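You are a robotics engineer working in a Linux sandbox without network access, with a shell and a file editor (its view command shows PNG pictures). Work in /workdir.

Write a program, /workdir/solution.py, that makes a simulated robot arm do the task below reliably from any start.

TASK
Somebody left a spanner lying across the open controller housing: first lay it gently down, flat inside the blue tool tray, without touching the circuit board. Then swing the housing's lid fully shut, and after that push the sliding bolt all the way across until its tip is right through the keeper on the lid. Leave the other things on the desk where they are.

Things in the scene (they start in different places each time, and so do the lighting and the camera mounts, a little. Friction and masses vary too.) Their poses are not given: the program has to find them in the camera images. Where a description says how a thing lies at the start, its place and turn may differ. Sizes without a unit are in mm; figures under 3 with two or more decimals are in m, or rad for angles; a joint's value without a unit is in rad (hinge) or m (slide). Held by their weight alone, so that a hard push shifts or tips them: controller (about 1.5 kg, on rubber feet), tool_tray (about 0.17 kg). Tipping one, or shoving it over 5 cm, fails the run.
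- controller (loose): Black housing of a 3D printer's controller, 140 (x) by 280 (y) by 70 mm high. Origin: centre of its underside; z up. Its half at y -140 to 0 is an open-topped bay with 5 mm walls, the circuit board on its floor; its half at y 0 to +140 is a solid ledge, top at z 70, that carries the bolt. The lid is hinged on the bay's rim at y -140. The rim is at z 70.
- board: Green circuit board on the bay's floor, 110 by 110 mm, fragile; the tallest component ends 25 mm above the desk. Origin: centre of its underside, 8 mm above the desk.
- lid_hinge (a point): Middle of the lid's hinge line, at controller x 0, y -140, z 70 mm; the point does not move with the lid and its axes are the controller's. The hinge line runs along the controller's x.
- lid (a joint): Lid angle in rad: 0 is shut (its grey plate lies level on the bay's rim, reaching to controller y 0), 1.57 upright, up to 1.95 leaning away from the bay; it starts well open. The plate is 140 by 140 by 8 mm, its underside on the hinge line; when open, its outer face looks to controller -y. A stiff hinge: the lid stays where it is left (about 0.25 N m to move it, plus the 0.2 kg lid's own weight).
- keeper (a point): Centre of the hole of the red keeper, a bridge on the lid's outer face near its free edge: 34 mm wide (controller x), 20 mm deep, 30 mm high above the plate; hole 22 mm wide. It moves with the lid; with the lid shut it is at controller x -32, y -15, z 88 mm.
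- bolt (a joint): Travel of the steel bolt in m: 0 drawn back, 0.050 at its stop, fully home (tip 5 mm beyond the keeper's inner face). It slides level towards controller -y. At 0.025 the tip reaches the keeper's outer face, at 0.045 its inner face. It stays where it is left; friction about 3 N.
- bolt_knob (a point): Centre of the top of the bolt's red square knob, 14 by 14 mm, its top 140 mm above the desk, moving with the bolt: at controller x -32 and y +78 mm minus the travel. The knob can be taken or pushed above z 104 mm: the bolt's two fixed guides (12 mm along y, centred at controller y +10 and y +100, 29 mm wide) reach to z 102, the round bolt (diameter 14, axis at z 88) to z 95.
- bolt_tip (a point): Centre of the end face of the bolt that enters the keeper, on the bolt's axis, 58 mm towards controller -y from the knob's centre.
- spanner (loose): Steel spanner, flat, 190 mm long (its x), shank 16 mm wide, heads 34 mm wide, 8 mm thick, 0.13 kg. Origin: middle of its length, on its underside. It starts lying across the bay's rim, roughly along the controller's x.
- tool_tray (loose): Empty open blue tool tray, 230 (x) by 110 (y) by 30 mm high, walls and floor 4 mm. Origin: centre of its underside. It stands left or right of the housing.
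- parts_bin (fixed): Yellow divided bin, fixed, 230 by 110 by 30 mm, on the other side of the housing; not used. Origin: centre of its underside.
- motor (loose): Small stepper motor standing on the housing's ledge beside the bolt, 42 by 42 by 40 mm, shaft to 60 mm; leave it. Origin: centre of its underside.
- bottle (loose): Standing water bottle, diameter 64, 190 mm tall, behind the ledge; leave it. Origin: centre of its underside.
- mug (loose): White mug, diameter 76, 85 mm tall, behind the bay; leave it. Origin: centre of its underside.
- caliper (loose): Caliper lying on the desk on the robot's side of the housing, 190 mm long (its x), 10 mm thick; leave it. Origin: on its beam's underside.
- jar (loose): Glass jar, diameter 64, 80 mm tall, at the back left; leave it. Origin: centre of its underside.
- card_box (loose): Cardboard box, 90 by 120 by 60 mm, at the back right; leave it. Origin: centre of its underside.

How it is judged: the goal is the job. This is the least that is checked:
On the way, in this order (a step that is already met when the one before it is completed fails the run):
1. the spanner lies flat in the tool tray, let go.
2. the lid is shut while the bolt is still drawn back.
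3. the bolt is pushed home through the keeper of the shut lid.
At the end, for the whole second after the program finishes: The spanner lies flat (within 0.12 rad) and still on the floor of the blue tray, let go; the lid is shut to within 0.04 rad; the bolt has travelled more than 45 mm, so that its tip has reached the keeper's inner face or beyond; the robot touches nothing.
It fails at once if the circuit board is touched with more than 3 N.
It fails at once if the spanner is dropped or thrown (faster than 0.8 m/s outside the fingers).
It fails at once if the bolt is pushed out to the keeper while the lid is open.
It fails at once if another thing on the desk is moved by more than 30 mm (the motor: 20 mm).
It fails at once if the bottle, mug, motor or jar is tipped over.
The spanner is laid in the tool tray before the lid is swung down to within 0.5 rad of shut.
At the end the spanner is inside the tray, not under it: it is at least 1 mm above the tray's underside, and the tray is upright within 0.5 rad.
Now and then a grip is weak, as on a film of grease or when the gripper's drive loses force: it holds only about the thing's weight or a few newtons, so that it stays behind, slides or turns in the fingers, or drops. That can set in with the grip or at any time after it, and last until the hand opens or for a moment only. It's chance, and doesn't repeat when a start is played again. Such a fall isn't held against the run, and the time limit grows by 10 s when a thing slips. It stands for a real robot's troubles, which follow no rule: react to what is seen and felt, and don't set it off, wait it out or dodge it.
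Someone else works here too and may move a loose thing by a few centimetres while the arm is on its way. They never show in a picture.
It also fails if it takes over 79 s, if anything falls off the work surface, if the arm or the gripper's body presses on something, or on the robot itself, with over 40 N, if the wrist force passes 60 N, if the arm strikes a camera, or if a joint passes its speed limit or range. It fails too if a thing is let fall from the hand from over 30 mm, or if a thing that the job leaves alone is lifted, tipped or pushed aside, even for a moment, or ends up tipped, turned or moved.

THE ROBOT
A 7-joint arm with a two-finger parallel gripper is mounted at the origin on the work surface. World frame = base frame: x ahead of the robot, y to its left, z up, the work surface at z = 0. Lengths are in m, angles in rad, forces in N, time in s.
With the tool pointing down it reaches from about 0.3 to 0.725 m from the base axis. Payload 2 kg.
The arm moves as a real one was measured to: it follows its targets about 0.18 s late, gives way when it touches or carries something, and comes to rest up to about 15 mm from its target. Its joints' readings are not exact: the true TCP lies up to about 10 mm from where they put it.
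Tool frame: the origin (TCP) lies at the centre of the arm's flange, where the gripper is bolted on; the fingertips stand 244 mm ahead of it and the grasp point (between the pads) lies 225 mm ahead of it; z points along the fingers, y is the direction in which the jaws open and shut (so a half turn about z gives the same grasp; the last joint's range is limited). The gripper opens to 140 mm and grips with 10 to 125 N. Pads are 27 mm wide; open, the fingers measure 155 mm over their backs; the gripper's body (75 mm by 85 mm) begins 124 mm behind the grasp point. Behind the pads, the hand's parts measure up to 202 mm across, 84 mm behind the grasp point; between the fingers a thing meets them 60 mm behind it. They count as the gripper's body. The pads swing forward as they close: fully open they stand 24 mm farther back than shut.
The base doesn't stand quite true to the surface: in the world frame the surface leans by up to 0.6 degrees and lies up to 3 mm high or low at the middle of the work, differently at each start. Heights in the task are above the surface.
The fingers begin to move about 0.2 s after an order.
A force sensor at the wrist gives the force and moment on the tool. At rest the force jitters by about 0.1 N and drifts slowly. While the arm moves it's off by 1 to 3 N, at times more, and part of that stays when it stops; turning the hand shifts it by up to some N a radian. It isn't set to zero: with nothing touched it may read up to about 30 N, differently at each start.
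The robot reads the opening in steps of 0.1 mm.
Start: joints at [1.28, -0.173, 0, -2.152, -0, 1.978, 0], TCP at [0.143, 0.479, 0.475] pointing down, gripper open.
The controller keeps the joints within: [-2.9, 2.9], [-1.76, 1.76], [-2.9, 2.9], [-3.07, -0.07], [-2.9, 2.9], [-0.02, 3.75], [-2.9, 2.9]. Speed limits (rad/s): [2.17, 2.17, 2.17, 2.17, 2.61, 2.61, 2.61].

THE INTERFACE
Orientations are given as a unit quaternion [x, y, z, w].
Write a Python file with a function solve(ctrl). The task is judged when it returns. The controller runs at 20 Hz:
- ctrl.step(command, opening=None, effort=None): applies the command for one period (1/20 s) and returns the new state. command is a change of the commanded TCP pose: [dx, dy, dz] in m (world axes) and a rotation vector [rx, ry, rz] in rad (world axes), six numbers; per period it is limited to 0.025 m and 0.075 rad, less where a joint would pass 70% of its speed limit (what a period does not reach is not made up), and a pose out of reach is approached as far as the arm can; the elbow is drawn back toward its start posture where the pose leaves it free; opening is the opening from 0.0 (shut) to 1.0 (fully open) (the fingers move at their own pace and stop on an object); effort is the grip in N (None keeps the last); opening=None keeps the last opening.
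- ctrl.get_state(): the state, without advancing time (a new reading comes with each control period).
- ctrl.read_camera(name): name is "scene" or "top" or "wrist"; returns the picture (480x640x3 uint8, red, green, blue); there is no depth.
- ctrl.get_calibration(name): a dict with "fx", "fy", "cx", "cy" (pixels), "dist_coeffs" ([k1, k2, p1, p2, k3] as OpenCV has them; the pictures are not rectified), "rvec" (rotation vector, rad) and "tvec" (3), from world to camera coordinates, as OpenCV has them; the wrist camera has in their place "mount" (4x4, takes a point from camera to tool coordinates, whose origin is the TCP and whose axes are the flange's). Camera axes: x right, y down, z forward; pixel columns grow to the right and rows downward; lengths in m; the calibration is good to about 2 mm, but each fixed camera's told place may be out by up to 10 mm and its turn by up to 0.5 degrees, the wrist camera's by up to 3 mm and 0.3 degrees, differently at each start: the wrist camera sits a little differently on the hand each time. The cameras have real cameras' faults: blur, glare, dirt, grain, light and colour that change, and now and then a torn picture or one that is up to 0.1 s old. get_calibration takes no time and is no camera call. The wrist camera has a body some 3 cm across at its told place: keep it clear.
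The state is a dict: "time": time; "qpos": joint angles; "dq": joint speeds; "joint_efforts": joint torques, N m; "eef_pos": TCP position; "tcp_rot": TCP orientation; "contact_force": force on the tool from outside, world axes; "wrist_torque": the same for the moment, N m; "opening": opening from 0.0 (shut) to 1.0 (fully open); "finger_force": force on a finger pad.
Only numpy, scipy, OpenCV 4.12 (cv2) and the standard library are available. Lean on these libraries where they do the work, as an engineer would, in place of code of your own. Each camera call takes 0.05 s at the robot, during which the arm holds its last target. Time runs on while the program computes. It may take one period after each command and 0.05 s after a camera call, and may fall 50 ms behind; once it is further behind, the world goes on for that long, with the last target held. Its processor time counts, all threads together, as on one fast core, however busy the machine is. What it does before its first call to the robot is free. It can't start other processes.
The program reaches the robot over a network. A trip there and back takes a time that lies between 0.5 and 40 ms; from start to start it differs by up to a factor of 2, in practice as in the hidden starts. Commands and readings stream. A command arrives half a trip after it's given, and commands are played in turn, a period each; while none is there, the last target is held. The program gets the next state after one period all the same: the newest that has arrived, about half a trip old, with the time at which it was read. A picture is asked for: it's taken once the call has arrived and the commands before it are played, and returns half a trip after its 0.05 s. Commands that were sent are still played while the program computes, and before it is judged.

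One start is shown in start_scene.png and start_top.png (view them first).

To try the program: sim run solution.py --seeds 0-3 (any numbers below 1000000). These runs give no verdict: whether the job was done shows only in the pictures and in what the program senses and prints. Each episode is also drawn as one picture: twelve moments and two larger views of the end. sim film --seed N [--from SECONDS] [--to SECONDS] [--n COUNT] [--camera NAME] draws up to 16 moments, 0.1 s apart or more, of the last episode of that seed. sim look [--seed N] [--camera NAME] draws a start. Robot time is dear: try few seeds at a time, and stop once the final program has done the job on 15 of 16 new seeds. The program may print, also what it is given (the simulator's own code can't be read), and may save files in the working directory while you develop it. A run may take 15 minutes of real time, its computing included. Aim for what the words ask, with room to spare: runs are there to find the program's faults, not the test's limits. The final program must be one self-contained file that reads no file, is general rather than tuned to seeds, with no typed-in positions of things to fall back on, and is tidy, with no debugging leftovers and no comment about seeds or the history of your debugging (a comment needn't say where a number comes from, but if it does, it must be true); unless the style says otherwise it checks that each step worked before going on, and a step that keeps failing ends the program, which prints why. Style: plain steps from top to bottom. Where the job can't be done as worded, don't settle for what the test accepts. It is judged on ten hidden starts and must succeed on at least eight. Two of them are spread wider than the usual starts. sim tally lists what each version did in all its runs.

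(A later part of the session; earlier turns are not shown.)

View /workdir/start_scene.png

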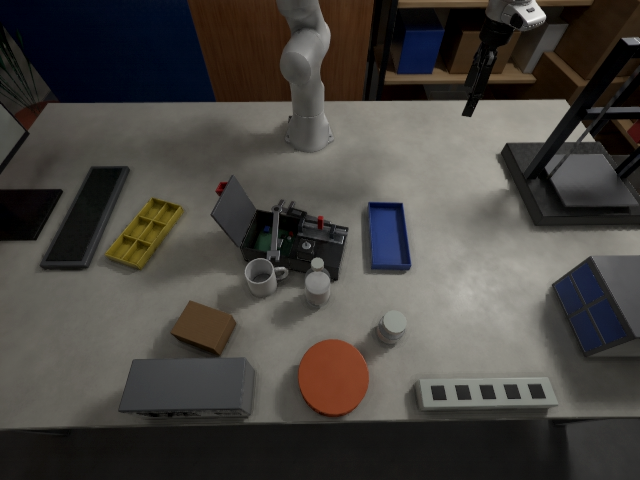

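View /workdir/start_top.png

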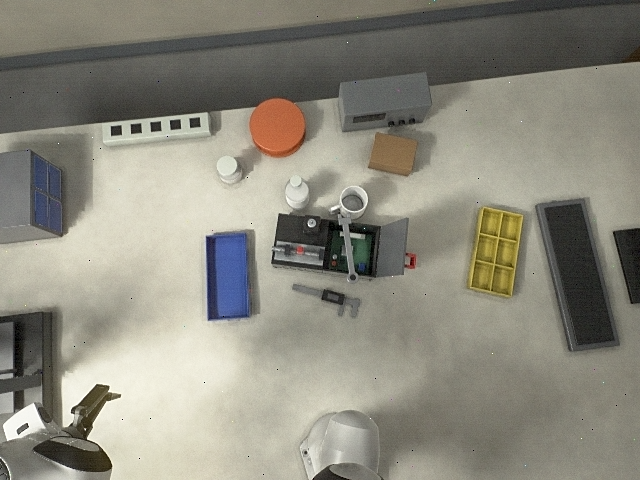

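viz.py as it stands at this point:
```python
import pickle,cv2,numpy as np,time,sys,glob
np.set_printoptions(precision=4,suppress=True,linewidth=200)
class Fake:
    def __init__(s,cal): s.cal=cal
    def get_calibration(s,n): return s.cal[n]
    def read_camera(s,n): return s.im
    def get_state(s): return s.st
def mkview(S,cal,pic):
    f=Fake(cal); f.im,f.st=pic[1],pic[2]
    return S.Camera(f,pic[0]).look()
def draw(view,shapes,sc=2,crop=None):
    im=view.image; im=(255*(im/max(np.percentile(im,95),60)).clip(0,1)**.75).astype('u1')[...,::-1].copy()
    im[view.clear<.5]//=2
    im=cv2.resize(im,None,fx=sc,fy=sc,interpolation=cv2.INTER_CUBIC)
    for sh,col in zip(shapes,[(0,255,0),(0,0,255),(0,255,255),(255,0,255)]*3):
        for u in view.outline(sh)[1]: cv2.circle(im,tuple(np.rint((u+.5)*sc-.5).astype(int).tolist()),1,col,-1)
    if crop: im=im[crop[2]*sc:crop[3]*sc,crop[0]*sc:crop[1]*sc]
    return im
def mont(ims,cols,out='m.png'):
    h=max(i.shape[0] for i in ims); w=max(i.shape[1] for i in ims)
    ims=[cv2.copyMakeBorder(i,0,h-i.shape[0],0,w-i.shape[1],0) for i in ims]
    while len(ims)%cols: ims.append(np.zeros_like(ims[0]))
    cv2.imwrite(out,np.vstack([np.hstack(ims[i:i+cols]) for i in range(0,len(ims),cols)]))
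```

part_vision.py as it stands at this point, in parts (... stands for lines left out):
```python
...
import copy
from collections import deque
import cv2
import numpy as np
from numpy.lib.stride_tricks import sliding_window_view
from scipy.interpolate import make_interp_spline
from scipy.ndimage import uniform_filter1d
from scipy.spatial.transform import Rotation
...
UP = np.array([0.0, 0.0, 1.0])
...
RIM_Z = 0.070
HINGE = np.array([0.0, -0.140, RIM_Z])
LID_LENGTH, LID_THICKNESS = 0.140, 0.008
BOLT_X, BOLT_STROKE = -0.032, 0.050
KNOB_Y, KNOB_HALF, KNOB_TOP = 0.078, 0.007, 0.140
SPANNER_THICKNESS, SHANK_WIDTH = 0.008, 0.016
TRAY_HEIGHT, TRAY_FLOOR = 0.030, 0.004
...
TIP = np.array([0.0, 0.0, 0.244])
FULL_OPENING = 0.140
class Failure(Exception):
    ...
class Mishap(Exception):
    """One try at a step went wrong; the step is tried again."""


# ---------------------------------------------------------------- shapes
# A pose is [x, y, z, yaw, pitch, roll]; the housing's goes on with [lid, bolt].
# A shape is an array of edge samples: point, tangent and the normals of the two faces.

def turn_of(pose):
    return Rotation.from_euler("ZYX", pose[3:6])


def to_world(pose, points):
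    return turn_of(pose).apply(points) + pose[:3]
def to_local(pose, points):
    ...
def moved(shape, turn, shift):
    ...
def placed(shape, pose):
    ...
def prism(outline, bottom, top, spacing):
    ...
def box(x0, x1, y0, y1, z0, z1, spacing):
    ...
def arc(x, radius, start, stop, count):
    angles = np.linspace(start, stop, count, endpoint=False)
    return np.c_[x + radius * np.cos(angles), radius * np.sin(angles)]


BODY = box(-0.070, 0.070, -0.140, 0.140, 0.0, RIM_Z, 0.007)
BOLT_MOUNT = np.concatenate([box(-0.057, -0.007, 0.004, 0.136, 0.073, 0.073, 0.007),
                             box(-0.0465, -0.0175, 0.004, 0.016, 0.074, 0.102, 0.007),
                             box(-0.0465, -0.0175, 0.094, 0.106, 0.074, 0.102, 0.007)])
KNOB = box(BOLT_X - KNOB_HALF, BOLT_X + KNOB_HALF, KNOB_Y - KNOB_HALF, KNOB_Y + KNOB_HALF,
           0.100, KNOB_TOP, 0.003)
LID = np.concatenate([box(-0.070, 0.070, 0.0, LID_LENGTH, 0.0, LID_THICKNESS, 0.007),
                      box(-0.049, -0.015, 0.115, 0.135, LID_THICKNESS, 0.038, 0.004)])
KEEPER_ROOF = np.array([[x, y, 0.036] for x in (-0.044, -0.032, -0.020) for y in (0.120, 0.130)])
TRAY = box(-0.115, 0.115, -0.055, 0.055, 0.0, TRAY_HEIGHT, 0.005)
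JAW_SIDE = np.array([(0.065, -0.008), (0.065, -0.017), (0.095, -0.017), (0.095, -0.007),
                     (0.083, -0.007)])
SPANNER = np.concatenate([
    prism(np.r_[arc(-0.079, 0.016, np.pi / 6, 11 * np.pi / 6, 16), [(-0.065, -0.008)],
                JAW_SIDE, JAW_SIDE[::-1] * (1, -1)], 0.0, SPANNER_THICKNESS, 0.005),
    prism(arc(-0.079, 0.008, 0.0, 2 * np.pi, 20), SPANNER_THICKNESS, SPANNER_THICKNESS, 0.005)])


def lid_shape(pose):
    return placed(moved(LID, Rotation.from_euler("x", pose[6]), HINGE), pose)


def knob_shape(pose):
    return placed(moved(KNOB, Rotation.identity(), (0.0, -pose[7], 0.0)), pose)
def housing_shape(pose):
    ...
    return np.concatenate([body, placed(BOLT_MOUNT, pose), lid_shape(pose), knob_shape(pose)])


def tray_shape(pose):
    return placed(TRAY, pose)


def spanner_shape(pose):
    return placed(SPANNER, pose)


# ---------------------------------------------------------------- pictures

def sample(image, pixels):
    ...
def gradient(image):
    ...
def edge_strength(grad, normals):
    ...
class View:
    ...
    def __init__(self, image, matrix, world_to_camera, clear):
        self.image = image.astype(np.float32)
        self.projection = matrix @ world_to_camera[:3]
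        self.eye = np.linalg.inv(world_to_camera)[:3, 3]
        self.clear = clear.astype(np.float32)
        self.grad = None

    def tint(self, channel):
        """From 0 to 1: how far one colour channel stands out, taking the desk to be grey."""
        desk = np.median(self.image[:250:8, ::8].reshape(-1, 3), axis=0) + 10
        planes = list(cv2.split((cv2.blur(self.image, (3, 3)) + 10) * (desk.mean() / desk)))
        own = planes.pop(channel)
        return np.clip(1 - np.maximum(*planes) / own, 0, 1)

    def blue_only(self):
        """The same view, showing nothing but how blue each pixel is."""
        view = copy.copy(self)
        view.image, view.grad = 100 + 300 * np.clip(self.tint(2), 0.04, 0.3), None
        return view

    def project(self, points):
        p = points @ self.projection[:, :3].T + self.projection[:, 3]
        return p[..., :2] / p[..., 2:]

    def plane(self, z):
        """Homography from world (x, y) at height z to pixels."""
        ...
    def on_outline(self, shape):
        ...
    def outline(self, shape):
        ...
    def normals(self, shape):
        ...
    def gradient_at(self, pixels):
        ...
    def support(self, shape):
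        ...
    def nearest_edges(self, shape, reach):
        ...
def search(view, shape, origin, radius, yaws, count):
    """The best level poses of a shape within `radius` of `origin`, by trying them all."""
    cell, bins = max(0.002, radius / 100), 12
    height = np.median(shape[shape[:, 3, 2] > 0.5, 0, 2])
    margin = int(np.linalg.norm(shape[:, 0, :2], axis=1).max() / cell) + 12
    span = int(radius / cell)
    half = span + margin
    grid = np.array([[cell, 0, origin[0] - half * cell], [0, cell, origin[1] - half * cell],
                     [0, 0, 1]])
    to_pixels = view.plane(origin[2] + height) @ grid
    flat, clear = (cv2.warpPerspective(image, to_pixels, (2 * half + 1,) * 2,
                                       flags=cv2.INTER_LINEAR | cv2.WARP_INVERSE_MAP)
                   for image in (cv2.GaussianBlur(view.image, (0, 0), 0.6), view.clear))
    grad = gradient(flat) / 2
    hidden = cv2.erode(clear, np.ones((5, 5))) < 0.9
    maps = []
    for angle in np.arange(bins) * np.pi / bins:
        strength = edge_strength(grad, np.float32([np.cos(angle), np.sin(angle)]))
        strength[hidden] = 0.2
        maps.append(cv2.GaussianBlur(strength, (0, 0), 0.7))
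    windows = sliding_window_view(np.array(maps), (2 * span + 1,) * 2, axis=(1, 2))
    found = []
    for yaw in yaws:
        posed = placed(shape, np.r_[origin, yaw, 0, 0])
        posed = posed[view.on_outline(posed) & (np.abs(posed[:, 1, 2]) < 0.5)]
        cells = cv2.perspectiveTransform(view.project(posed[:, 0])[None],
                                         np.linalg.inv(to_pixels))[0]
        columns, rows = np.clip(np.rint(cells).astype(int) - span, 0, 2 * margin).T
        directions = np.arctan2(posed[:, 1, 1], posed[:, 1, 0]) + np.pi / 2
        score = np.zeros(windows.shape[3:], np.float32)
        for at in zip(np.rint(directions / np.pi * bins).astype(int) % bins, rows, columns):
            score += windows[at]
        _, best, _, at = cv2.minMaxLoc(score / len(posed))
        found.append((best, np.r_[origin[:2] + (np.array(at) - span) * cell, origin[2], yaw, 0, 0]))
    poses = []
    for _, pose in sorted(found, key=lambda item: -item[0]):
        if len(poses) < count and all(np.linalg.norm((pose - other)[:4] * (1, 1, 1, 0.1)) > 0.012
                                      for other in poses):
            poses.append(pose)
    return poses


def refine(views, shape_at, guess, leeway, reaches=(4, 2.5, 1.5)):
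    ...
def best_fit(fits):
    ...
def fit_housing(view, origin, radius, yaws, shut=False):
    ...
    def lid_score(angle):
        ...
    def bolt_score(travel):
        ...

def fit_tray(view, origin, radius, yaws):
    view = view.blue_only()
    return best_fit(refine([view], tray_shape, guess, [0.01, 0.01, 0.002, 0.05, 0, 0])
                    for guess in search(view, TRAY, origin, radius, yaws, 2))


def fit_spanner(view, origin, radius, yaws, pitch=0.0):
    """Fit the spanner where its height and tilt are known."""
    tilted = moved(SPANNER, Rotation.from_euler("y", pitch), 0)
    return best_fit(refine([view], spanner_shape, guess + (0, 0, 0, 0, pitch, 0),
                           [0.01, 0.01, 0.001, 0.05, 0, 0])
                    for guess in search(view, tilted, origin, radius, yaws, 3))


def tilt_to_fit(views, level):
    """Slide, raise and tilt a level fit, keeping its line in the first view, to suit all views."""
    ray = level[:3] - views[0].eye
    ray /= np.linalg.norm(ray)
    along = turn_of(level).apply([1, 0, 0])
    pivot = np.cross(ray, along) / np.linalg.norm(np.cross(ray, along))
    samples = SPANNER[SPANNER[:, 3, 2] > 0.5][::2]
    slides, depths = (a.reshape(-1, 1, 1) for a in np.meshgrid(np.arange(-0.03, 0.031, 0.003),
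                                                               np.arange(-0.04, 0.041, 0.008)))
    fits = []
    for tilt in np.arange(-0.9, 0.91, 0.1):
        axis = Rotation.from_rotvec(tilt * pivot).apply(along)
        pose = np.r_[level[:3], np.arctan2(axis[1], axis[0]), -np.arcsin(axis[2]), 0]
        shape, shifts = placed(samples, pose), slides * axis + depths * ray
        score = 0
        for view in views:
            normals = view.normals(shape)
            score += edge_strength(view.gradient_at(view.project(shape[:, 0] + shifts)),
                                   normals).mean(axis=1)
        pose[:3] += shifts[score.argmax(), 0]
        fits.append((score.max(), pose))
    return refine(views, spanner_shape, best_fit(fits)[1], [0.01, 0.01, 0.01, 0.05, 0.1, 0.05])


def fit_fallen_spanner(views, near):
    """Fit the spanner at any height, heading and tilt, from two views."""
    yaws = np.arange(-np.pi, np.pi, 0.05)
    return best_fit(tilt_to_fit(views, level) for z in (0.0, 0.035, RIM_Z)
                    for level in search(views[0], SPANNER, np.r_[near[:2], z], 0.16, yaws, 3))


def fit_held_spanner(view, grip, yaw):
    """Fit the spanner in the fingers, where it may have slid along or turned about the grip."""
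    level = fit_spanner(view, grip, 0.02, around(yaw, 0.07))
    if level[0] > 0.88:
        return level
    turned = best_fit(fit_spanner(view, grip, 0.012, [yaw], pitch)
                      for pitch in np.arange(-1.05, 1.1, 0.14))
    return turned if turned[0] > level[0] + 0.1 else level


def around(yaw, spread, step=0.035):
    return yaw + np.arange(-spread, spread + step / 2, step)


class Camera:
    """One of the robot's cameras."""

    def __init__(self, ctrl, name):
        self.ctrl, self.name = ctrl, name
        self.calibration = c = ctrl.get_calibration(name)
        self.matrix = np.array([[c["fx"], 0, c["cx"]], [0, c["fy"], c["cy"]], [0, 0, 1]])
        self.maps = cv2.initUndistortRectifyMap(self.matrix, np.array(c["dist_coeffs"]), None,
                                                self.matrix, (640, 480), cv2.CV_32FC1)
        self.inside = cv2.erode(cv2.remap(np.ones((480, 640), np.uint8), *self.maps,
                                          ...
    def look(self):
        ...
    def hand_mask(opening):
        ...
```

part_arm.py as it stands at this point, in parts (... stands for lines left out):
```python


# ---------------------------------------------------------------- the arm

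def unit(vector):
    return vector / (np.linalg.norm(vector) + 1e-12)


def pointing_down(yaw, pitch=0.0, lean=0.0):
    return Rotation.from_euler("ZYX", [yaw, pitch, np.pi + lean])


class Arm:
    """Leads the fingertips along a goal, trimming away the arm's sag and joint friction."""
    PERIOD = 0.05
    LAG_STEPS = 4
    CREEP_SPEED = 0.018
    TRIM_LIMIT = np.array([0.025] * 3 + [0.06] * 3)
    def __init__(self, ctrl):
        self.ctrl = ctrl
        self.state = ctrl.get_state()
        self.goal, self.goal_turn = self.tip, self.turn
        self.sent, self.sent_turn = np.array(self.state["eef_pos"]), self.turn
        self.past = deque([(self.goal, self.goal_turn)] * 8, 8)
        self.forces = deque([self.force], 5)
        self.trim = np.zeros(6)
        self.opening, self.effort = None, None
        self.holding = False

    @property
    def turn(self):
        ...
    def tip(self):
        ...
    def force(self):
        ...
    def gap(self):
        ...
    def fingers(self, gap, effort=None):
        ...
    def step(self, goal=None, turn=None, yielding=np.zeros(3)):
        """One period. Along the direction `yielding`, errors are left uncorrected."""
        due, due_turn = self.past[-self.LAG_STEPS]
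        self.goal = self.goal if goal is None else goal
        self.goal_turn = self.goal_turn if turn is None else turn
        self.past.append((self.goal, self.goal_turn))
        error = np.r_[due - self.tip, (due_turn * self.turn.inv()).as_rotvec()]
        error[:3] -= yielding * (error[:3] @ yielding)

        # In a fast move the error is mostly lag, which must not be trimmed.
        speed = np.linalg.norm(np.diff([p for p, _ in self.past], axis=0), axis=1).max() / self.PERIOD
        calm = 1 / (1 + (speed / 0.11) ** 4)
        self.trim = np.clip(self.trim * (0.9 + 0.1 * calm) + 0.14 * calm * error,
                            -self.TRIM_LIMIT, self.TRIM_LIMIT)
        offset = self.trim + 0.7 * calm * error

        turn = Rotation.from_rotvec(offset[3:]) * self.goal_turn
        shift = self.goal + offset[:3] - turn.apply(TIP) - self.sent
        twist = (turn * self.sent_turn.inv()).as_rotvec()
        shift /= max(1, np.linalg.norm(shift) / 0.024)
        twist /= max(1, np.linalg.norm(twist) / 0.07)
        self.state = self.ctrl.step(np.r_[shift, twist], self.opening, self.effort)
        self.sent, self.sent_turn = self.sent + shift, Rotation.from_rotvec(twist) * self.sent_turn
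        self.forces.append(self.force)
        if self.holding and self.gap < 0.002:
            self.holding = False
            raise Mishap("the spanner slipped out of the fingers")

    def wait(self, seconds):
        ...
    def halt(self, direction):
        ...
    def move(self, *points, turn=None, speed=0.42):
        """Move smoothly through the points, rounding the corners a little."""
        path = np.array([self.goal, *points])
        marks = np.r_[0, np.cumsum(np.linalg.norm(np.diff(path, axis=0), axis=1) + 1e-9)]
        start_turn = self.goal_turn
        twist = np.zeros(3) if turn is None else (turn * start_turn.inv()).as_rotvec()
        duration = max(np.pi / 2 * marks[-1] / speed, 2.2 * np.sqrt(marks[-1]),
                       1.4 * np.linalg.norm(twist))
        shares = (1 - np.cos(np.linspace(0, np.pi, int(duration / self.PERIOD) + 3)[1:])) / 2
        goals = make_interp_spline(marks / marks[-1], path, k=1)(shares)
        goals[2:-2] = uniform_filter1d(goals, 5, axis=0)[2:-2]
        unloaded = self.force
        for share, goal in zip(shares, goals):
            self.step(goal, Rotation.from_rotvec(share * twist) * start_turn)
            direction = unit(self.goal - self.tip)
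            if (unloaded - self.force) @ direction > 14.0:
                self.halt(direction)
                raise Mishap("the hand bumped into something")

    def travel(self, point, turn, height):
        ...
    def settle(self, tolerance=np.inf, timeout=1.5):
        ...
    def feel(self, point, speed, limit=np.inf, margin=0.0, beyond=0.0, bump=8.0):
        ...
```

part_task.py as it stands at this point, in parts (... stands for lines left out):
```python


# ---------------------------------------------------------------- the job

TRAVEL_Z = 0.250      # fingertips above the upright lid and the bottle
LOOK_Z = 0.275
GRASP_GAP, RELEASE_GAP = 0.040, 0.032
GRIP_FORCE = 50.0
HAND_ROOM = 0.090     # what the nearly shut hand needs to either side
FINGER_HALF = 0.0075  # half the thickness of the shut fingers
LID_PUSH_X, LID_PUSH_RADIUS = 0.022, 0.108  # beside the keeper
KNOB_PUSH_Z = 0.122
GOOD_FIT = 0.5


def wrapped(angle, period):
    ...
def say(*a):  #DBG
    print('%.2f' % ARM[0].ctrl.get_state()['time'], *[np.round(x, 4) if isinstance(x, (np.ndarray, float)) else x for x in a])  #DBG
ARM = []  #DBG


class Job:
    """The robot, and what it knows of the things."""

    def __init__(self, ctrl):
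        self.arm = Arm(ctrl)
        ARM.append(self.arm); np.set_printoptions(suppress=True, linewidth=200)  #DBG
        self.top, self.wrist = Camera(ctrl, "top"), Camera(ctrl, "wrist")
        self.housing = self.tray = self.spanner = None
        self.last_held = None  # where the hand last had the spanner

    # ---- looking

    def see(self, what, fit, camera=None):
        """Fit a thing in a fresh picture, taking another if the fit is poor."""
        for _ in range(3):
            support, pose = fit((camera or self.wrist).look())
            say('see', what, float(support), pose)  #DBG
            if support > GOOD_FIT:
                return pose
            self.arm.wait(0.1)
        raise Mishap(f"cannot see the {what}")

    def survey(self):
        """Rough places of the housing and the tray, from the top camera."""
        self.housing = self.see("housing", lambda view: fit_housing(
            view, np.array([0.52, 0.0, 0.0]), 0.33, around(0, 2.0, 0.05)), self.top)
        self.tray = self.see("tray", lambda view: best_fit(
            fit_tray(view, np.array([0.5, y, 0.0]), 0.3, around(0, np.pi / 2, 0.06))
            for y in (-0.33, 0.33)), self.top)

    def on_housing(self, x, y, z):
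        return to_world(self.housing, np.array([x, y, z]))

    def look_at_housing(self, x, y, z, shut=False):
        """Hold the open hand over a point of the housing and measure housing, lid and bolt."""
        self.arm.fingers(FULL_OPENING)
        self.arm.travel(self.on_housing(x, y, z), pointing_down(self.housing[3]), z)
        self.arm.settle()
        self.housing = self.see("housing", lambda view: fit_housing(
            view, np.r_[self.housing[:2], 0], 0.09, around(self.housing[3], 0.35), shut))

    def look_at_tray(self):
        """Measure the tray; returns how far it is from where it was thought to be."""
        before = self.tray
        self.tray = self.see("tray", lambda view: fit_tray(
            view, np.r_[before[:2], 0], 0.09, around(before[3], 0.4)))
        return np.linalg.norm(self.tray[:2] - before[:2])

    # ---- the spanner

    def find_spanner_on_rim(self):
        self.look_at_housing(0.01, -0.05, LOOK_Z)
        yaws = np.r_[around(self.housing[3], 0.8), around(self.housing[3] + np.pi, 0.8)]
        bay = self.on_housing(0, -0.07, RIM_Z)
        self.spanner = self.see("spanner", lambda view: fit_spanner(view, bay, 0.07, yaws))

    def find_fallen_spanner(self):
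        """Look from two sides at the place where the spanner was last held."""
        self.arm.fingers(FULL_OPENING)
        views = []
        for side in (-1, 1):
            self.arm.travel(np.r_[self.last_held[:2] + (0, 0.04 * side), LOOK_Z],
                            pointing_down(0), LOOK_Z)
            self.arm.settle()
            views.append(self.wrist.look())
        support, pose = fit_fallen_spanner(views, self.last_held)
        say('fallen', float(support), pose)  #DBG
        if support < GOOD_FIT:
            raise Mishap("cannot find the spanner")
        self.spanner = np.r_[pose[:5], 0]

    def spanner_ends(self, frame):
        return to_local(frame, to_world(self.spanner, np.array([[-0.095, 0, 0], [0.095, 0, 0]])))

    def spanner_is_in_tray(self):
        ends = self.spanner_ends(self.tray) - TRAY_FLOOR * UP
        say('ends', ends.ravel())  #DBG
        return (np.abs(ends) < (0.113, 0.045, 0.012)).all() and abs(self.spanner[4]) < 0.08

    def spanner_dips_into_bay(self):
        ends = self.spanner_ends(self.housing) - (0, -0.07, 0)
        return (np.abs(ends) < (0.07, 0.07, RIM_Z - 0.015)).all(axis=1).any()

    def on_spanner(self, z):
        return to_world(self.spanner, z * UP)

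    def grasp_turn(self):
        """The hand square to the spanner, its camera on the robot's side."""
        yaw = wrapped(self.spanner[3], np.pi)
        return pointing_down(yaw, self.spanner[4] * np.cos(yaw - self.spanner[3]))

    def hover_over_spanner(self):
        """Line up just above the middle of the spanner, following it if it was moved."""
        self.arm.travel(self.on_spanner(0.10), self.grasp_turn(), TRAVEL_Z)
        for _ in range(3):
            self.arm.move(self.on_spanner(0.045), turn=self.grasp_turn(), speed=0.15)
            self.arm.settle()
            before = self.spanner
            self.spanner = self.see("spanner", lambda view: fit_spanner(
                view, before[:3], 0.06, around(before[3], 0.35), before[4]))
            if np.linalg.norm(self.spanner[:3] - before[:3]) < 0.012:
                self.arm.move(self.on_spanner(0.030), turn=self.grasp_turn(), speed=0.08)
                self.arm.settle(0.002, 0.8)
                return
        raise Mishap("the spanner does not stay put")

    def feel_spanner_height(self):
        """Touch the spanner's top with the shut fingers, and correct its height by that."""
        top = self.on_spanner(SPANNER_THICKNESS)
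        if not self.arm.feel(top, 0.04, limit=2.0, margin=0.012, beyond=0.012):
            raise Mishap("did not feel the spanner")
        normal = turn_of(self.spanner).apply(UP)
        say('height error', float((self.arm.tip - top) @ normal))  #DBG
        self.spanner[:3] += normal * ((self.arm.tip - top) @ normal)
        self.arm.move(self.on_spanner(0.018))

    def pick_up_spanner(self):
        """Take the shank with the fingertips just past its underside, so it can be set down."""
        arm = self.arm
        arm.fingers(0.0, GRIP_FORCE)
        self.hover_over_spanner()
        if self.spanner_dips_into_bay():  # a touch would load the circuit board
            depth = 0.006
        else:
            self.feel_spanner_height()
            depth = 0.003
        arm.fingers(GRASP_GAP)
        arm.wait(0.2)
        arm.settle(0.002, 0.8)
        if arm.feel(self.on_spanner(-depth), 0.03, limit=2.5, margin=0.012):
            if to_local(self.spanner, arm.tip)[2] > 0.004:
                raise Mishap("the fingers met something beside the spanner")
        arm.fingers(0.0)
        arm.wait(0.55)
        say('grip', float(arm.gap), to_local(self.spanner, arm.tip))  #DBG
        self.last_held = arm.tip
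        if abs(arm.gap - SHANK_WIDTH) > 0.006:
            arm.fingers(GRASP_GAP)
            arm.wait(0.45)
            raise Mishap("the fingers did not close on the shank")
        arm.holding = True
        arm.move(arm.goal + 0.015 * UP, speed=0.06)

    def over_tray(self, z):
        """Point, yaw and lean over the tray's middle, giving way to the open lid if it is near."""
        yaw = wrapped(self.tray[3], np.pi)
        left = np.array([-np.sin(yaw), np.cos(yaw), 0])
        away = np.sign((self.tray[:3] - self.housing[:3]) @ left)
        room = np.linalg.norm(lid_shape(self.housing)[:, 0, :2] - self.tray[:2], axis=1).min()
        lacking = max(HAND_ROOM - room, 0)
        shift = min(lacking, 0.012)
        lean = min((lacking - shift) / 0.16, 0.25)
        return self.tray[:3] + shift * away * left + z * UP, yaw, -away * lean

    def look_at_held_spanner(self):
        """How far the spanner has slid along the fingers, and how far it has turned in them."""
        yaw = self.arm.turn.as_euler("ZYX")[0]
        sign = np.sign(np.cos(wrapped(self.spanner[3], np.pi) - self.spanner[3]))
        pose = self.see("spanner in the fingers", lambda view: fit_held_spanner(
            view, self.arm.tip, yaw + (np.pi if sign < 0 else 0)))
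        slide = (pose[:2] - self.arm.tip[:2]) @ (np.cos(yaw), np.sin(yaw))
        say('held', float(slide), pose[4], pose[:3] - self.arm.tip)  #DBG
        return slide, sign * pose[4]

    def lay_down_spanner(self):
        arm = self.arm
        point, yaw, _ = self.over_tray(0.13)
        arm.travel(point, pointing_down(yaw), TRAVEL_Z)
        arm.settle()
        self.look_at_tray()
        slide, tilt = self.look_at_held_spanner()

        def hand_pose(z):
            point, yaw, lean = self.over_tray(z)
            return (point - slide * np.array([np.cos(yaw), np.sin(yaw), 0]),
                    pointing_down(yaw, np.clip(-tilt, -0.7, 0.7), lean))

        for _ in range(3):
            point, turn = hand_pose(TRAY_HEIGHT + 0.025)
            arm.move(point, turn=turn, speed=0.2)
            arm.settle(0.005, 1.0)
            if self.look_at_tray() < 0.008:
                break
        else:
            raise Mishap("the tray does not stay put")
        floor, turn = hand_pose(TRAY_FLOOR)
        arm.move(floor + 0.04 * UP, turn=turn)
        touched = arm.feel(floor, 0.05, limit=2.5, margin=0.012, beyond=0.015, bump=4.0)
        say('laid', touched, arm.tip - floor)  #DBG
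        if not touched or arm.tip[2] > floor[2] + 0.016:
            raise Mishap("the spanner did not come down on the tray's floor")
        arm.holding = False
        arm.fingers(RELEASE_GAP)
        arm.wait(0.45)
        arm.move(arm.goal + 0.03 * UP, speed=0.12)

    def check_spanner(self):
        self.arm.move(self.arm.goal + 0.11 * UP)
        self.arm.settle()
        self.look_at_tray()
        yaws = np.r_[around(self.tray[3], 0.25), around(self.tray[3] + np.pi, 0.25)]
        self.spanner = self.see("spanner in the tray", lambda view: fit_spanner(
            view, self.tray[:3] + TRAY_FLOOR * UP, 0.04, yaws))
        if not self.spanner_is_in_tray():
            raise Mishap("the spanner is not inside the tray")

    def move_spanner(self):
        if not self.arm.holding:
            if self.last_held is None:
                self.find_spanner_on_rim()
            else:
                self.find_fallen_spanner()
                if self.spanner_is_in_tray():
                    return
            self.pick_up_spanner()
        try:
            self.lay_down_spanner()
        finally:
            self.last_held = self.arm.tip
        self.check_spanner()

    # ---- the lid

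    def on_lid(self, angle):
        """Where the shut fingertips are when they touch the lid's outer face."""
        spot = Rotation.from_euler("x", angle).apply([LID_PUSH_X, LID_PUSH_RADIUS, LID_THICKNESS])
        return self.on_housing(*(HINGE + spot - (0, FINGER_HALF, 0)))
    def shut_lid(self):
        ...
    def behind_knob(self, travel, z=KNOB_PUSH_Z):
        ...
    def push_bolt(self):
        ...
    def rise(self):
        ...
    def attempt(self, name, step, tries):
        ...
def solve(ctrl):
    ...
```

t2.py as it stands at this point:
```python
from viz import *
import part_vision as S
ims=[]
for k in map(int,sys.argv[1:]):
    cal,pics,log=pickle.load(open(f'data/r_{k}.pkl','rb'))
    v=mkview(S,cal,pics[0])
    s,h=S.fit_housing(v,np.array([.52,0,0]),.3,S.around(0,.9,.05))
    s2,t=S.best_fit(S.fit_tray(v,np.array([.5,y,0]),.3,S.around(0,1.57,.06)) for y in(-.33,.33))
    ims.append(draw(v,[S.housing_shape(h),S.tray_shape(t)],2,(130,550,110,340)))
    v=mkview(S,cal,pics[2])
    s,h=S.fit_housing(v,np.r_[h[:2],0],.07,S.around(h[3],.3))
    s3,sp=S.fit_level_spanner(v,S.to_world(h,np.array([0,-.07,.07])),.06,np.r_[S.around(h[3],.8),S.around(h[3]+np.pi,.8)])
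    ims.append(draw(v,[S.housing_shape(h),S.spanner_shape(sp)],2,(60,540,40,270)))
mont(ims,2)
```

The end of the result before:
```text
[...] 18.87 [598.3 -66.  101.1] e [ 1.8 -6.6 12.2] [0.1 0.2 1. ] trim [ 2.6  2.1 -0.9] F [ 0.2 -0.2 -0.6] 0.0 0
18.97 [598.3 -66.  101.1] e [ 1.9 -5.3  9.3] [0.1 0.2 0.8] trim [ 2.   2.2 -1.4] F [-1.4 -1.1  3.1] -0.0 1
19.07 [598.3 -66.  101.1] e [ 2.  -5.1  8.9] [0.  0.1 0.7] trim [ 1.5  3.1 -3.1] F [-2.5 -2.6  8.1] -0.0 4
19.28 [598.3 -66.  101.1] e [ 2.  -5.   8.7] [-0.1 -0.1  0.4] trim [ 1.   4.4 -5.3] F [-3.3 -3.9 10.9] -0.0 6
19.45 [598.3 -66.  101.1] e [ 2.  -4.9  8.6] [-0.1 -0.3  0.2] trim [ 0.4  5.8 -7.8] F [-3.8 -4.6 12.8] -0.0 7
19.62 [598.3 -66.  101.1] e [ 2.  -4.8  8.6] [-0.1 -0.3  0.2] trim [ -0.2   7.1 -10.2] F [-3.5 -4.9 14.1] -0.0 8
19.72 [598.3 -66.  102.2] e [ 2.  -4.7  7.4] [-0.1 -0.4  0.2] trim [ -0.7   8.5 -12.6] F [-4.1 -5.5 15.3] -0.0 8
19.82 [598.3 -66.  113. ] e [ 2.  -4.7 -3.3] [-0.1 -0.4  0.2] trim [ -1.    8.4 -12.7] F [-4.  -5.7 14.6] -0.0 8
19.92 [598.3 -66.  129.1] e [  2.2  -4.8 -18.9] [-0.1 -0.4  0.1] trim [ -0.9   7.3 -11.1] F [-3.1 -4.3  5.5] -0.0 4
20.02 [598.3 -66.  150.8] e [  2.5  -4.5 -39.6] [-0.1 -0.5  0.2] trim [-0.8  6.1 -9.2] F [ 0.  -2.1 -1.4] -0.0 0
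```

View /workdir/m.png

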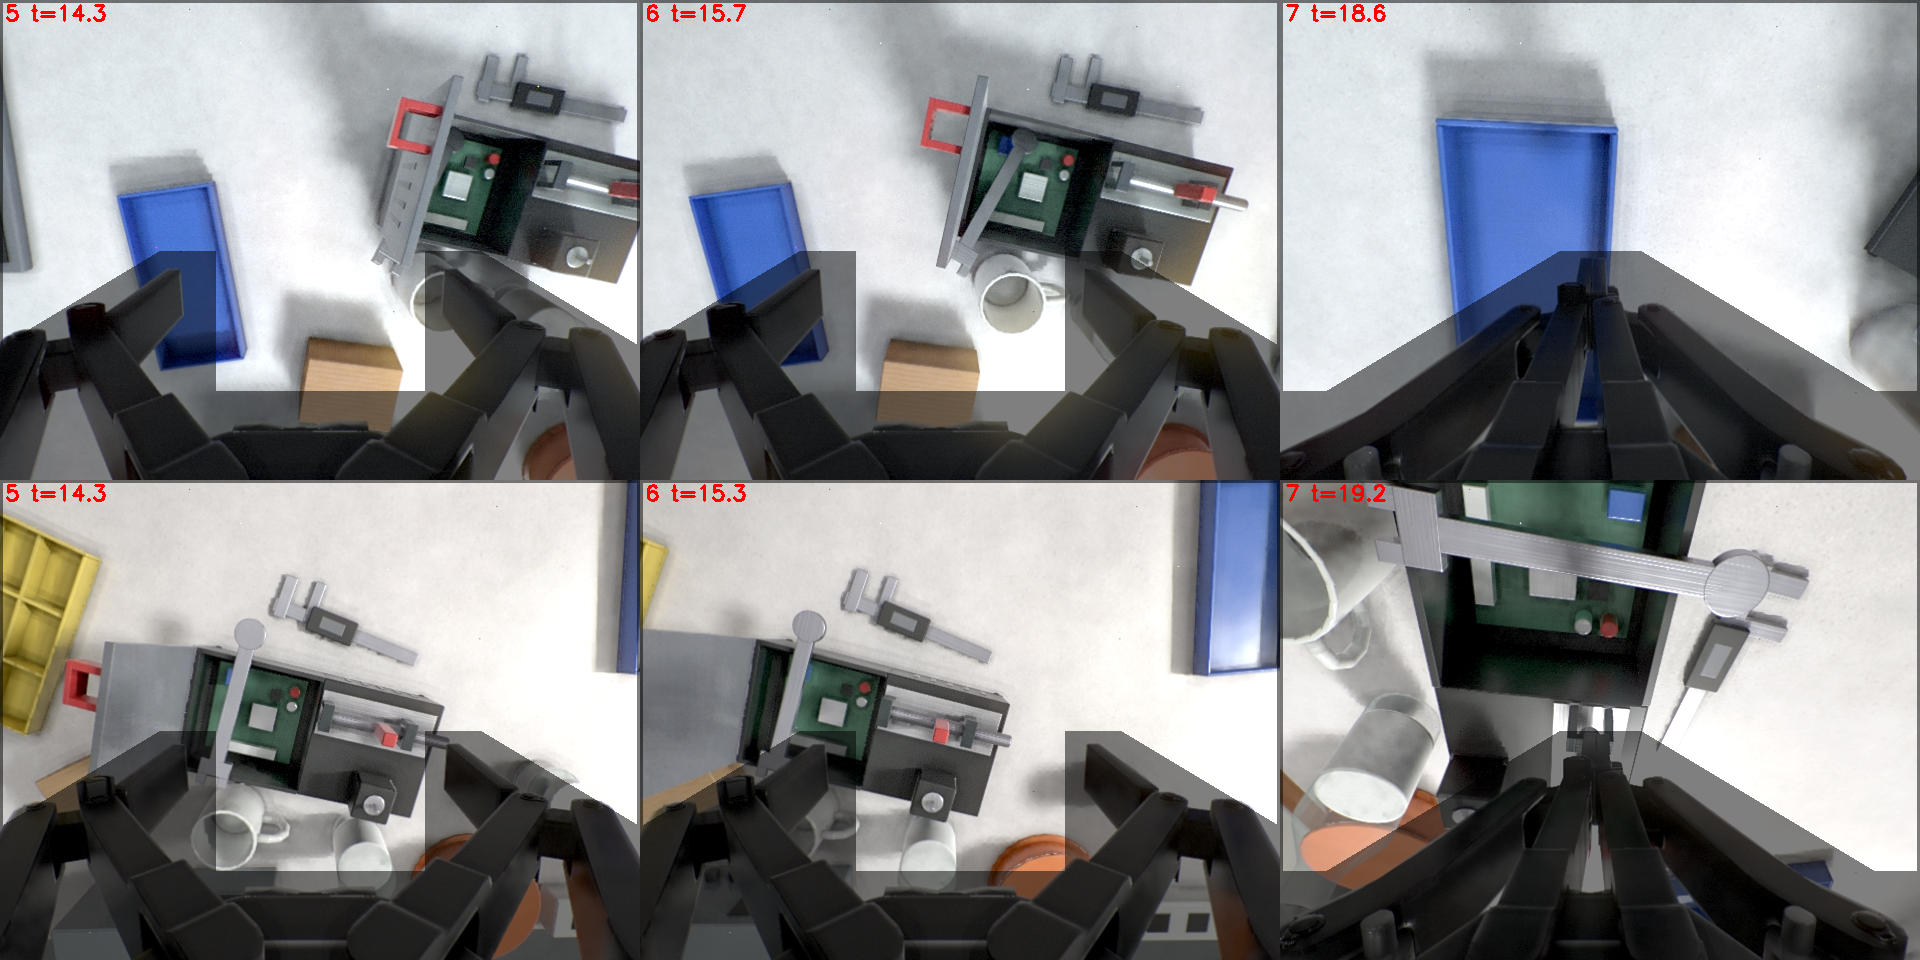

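```bash
cd /workdir; python3 - <<'E'
s=open('part_vision.py').read()
a=s.index('SPANNER = np.concatenate(['); b=s.index('def lid_shape')
s=s[:a]+'''SPANNER = prism(np.r_[arc(-0.079, 0.016, np.pi / 6, 11 * np.pi / 6, 20), [(-0.065, -0.008)],
                      JAW_SIDE, JAW_SIDE[::-1] * (1, -1)], 0.0, SPANNER_THICKNESS, 0.005)
# 0 and 1: the shank's sides, 2: the ring, 3: the jaw.
SPANNER_PART = np.select([SPANNER[:, 0, 0] < -0.064, SPANNER[:, 0, 0] > 0.064], [2, 3],
                         SPANNER[:, 0, 1] > 0)
SPANNER_SPINE = np.array([[x, 0, SPANNER_THICKNESS] for x in np.linspace(-0.06, 0.075, 20)])
# The ring has a dark centre, on its upper side only.
MARKED_SPANNER = np.concatenate([SPANNER, prism(arc(-0.079, 0.008, 0.0, 2 * np.pi, 16),
                                                SPANNER_THICKNESS, SPANNER_THICKNESS, 0.005)])


'''+s[b:]
s=s.replace('''def spanner_shape(pose):
    return placed(SPANNER, pose)''','''def spanner_shape(pose):
    return placed(MARKED_SPANNER, pose)''')
s=s.replace('''    def project(self, points):''','''    def cover(self, shape):
        """Ignore the part of the picture that a shape hides."""
        hull = cv2.convexHull(np.int32(self.project(shape[:, 0])))
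        cv2.fillConvexPoly(self.clear, hull, 0)

    def project(self, points):''')
s=s.replace("cell, bins = max(0.002, radius / 100), 12","cell, bins = max(0.002, radius / 100), 12")
a=s.index('def fit_spanner'); b=s.index('def fit_held_spanner')
s=s[:a]+'''def fit_spanner(view, origin, radius, yaws, pitch=0.0):
    """Fit the spanner where its height and tilt are known."""
    tilted = moved(MARKED_SPANNER, Rotation.from_euler("y", pitch), 0)
    poses = [refine([view], spanner_shape, guess + (0, 0, 0, 0, pitch, 0),
                    [0.01, 0.01, 0.001, 0.05, 0, 0])[1]
             for guess in search(view, tilted, origin, radius, yaws, 3)]
    return best_fit((max(view.support(placed(shape, pose)) for shape in (SPANNER, MARKED_SPANNER)),
                     pose) for pose in poses)


def spanner_likeness(views, pose):
    """From 0 to 1; high only if both sides, the ring and the jaw show, with grey between them."""
    shape = placed(SPANNER, pose)
    shown, counted, greys = np.full(4, 0.3), np.ones(4), []
    for view in views:
        index, pixels, normals = view.outline(shape)
        shown += np.bincount(SPANNER_PART[index], edge_strength(view.gradient_at(pixels), normals), 4)
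        counted += np.bincount(SPANNER_PART[index], minlength=4)
        colours = sample(view.balanced(), view.project(to_world(pose, SPANNER_SPINE)))
        greys.append(np.mean(colours.min(axis=1) > 0.7 * colours.max(axis=1)))
    return np.prod(shown / counted) ** 0.25 * max(greys)


def tilt_to_fit(views, guess):
    """Slide, raise and tilt a guess, keeping its line in the first view, to suit all views."""
    ray = unit(guess[:3] - views[0].eye)
    along = unit(turn_of(guess).apply([1, 0, 0]))
    pivot = unit(np.cross(ray, along))
    samples = SPANNER[SPANNER[:, 3, 2] > 0.5]
    slides, depths = (a.reshape(-1, 1, 1) for a in np.meshgrid(np.arange(-0.021, 0.022, 0.003),
                                                               np.arange(-0.03, 0.031, 0.006)))
    fits = []
    for tilt in np.arange(-0.4, 0.41, 0.08):
        axis = Rotation.from_rotvec(tilt * pivot).apply(along)
        pose = np.r_[guess[:3], np.arctan2(axis[1], axis[0]), -np.arcsin(axis[2]), 0]
        shape, shifts = placed(samples, pose), slides * axis + depths * ray
        score = sum(edge_strength(view.gradient_at(view.project(shape[:, 0] + shifts)),
                                  view.normals(shape)).mean(axis=1) for view in views)
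        pose[:3] += shifts[score.argmax(), 0]
        fits.append((score.max(), pose))
    _, pose = refine(views, spanner_shape, best_fit(fits)[1], [0.01, 0.01, 0.01, 0.05, 0.1, 0.1])
    return spanner_likeness(views, pose), pose


def fit_fallen_spanner(views, near):
    """Fit the spanner at any height, heading and tilt, from two views."""
    best = (0.0, None)
    for z, pitch in ((RIM_Z, 0), (0.003, 0), (0.03, 0), (0.05, 0.45), (0.05, -0.45), (0.11, 0)):
        tilted = moved(SPANNER, Rotation.from_euler("y", pitch), 0)
        guesses = search(views[0], tilted, np.r_[near[:2], z], 0.17, around(0, np.pi, 0.06), 4)
        best = best_fit([best] + [tilt_to_fit(views, guess + (0, 0, 0, 0, pitch, 0))
                                  for guess in guesses])
        if best[0] > 0.8:
            break
    return best


'''+s[b:]
s=s.replace("along = unit(turn_of(guess).apply([1, 0, 0]))","along = turn_of(guess).apply([1, 0, 0])")
a=s.index('    def tint('); b=s.index('    def blue_only')
s=s[:a]+'''    def balanced(self):
        """The picture, smoothed and with the light's colour taken out: the desk is grey."""
        if self.colours is None:
            desk = np.median(self.image[:250:8, ::8].reshape(-1, 3), axis=0) + 10
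            self.colours = (cv2.blur(self.image, (3, 3)) + 10) * (desk.mean() / desk)
        return self.colours

    def tint(self, channel):
        """From 0 to 1: how far one colour channel stands out above the others."""
        planes = list(cv2.split(self.balanced()))
        own = planes.pop(channel)
        return np.clip(1 - np.maximum(*planes) / own, 0, 1)

'''+s[b:]
s=s.replace("        self.grad = None\n","        self.grad = self.colours = None\n")
s=s.replace('''def turn_of(pose):''','''def unit(vector):
    return vector / (np.linalg.norm(vector) + 1e-12)


def turn_of(pose):''')
open('part_vision.py','w').write(s)

s=open('part_arm.py').read()
s=s.replace('''def unit(vector):
    return vector / (np.linalg.norm(vector) + 1e-12)


''','')
s=s.replace('''        self.holding = False

    @property''','''        self.tare = self.force
        self.holding = False
        self.last_held = None  # where the fingers last had the spanner

    @property''')
s=s.replace('''        if self.holding and self.gap < 0.002:''','''        if self.holding and self.gap > 0.004 and self.state["finger_force"] > 0:
            self.last_held = self.tip
        if self.holding and self.gap < 0.002:''')
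s=s.replace("if (unloaded - self.force) @ direction > 14.0:","if min((unloaded - self.force) @ direction, (self.tare - self.force) @ direction) > 12:")
open('part_arm.py','w').write(s)

s=open('part_task.py').read()
s=s.replace("        self.last_held = None  # where the hand last had the spanner\n","")
s=s.replace("GRASP_GAP, RELEASE_GAP = 0.040, 0.032\n","WIDE_GAP, NARROW_GAP = 0.040, 0.031\n")
s=s.replace("HAND_ROOM = 0.090     # what the nearly shut hand needs to either side\n","HAND_PROFILE = ([0.055, 0.085, 0.160], [0.030, 0.055, 0.068])  # height above the tips, half width\n")
a=s.index('    def find_fallen_spanner'); b=s.index('    def spanner_ends')
s=s[:a]+'''    def find_fallen_spanner(self):
        """Look, from two sides, where the spanner was last held; failing that, around the bay."""
        self.arm.fingers(FULL_OPENING)
        for place in (self.arm.last_held, self.on_housing(0, -0.04, 0), self.tray):
            views = []
            outward = np.sign(to_local(self.housing, place[:3])[1] - HINGE[1])
            for side in (0.01, 0.10):
                offset = turn_of(self.housing).apply([0.03, outward * side, 0])
                self.arm.travel(np.r_[(place[:3] + offset)[:2], LOOK_Z],
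                                pointing_down(self.housing[3]), LOOK_Z)
                self.arm.settle()
                views.append(self.wrist.look())
                views[-1].cover(lid_shape(self.housing))
            likeness, pose = fit_fallen_spanner(views, place)
            say('fallen', float(likeness), pose, place[:3], self.housing)  #DBG
            if likeness > 0.6:
                self.spanner = np.r_[pose[:5], 0]
                return
        raise Failure("the spanner fell and cannot be found")

'''+s[b:]
a=s.index('    def on_spanner'); b=s.index('    def check_spanner')
s=s[:a]+'''    def clear_of_lid(self, point, yaw, pitch):
        """The hand's turn for working at a point, leaning away from the open lid if it must."""
        lid = pointing_down(yaw, pitch).inv().apply(lid_shape(self.housing)[:, 0] - point)
        _, side, height = (lid[(np.abs(lid[:, 0]) < 0.04) & (lid[:, 2] < -0.05)] * (1, 1, -1)).T
        leans = np.clip((np.interp(height, *HAND_PROFILE) + 0.008 - np.abs(side)) / height, 0, 0.3)
        return pointing_down(yaw, pitch, max(-np.sign(side) * leans, key=abs, default=0.0))

    def grasp(self, height):
        """Fingertips `height` above the spanner's underside, the camera on the robot's side."""
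        yaw = wrapped(self.spanner[3], np.pi)
        turn = self.clear_of_lid(self.spanner[:3], yaw,
                                 self.spanner[4] * np.cos(yaw - self.spanner[3]))
        return self.spanner[:3] - height * turn.apply(UP), turn

    def hover_over_spanner(self):
        """Line up just above the middle of the spanner, following it if it was moved."""
        arm = self.arm
        arm.travel(*self.grasp(0.11), TRAVEL_Z)
        for _ in range(3):
            point, turn = self.grasp(0.05)
            arm.move(point, turn=turn, speed=0.12)
            arm.settle()
            before = self.spanner
            self.spanner = self.see("spanner", lambda view: fit_spanner(
                view, before[:3], 0.06, around(before[3], 0.35), before[4]))
            if np.linalg.norm(self.spanner[:3] - before[:3]) < 0.012:
                point, turn = self.grasp(0.033)
                arm.move(point, turn=turn, speed=0.08)
                arm.settle(0.002, 0.8)
                return
        raise Mishap("the spanner does not stay put")

    def feel_spanner_height(self):
        """Touch the spanner's top with the shut fingers, and correct its height by that."""
        top, turn = self.grasp(SPANNER_THICKNESS)
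        if not self.arm.feel(top, 0.04, limit=2.0, margin=0.012, beyond=0.015, bump=4.0):
            raise Mishap("did not feel the spanner")
        axis = turn.apply(UP)
        say('height error', float(-(self.arm.tip - top) @ axis), turn.as_euler('ZYX'))  #DBG
        self.spanner[:3] += axis * ((self.arm.tip - top) @ axis)
        self.arm.move(self.grasp(0.018)[0])

    def pick_up_spanner(self, gap):
        """Take the shank with the fingertips just past its underside, so it can be set down."""
        arm = self.arm
        arm.fingers(0.0, GRIP_FORCE)
        self.hover_over_spanner()
        if self.spanner_dips_into_bay():  # a touch would load the circuit board
            depth = 0.007
        else:
            self.feel_spanner_height()
            depth = 0.003
        arm.fingers(gap)
        arm.wait(0.2)
        arm.settle(0.002, 0.8)
        if arm.feel(self.grasp(-depth)[0], 0.03, limit=2.5, margin=0.015, bump=3.0):
            if to_local(self.spanner, arm.tip)[2] > 0.005:
                raise Mishap("the fingers met something beside the spanner")
        arm.fingers(0.0)
        arm.wait(0.55)
        say('grip', float(arm.gap), to_local(self.spanner, arm.tip))  #DBG
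        arm.last_held = arm.tip
        if not 0.004 < arm.gap < SHANK_WIDTH + 0.006:
            arm.fingers(gap)
            arm.wait(0.45)
            raise Mishap("the fingers did not close on the shank")
        arm.holding = True
        arm.move(self.grasp(0.015)[0], speed=0.06)

    def look_at_held_spanner(self):
        """How far the spanner has slid along the fingers, and how far it has turned in them."""
        yaw = self.arm.turn.as_euler("ZYX")[0]
        sign = np.sign(np.cos(self.spanner[3]))
        pose = self.see("spanner in the fingers", lambda view: fit_held_spanner(
            view, self.arm.tip, yaw + (np.pi if sign < 0 else 0)))
        slide = (pose[:2] - self.arm.tip[:2]) @ (np.cos(yaw), np.sin(yaw))
        say('held', float(slide), pose[4], pose[:3] - self.arm.tip)  #DBG
        return slide, sign * pose[4]

    def over_tray(self, height, slide=0.0, tilt=0.0):
        """Fingertips that hold the spanner level, `height` above the middle of the tray's floor."""
        yaw = wrapped(self.tray[3], np.pi)
        floor = self.tray[:3] + (-slide * np.cos(yaw), -slide * np.sin(yaw), TRAY_FLOOR)
        return floor + height * UP, self.clear_of_lid(floor, yaw, np.clip(-tilt, -0.7, 0.7))

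    def lay_down_spanner(self):
        arm = self.arm
        arm.travel(*self.over_tray(0.125), TRAVEL_Z)
        arm.settle()
        self.look_at_tray()
        held = self.look_at_held_spanner()
        for _ in range(3):
            point, turn = self.over_tray(0.05, *held)
            arm.move(point, turn=turn, speed=0.2)
            arm.settle(0.005, 1.0)
            if self.look_at_tray() < 0.008:
                break
        else:
            raise Mishap("the tray does not stay put")
        floor, turn = self.over_tray(0.0, *held)
        arm.move(floor + 0.042 * UP, turn=turn)
        touched = arm.feel(floor, 0.05, limit=2.5, margin=0.012, beyond=0.015, bump=4.0)
        say('laid', touched, arm.tip - floor, turn.as_euler('ZYX'))  #DBG
        if not touched or arm.tip[2] > floor[2] + 0.018:
            raise Mishap("the spanner did not come down on the tray's floor")
        arm.holding = False
        arm.fingers(NARROW_GAP)
        arm.wait(0.45)
        arm.move(arm.goal + 0.03 * UP, speed=0.12)

'''+s[b:]
a=s.index('    def move_spanner'); b=s.index('    # ---- the lid')
s=s[:a]+'''    def move_spanner(self):
        if self.arm.last_held is None:
            self.find_spanner_on_rim()
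            self.pick_up_spanner(WIDE_GAP)
        elif not self.arm.holding:
            self.find_fallen_spanner()
            if np.linalg.norm(self.spanner[:2] - self.tray[:2]) < 0.1:
                self.look_at_tray()
                if self.spanner_is_in_tray():
                    return
            self.pick_up_spanner(NARROW_GAP)
        self.lay_down_spanner()
        self.check_spanner()

'''+s[b:]
open('part_task.py','w').write(s)
E
cat > t4.py <<'E'
from viz import *
import part_vision as S
ims=[]
for k,near,i,j in ((17,[.45,-.15,0],6,5),(16,[.615,-.15,0],5,6)):
    cal,pics,log=pickle.load(open(f'data/r_{k}.pkl','rb'))
    _,h=S.fit_housing(mkview(S,cal,pics[2]),np.r_[near[0],-.08,0],.09,S.around(-.2,.35))
    vs=[mkview(S,cal,pics[n]) for n in (i,j)]
    for v in vs: v.cover(S.lid_shape(h))
    t=time.process_time(); s,p=S.fit_fallen_spanner(vs,np.array(near)); print(s,p,time.process_time()-t)
    ims+=[draw(v,[S.spanner_shape(p)],2,(120,560,50,330)) for v in vs]
mont(ims,2)
E
python3 t4.py
```

View /workdir/m.png

```text
0.6970637592785696 [ 0.4541 -0.1732  0.0478 -0.5442 -0.3619  0.0396] 2.144056532
0.7835834191183262 [ 0.5978 -0.1831  0.0798 -0.298  -0.0295 -0.0409] 1.6506272480000002
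```

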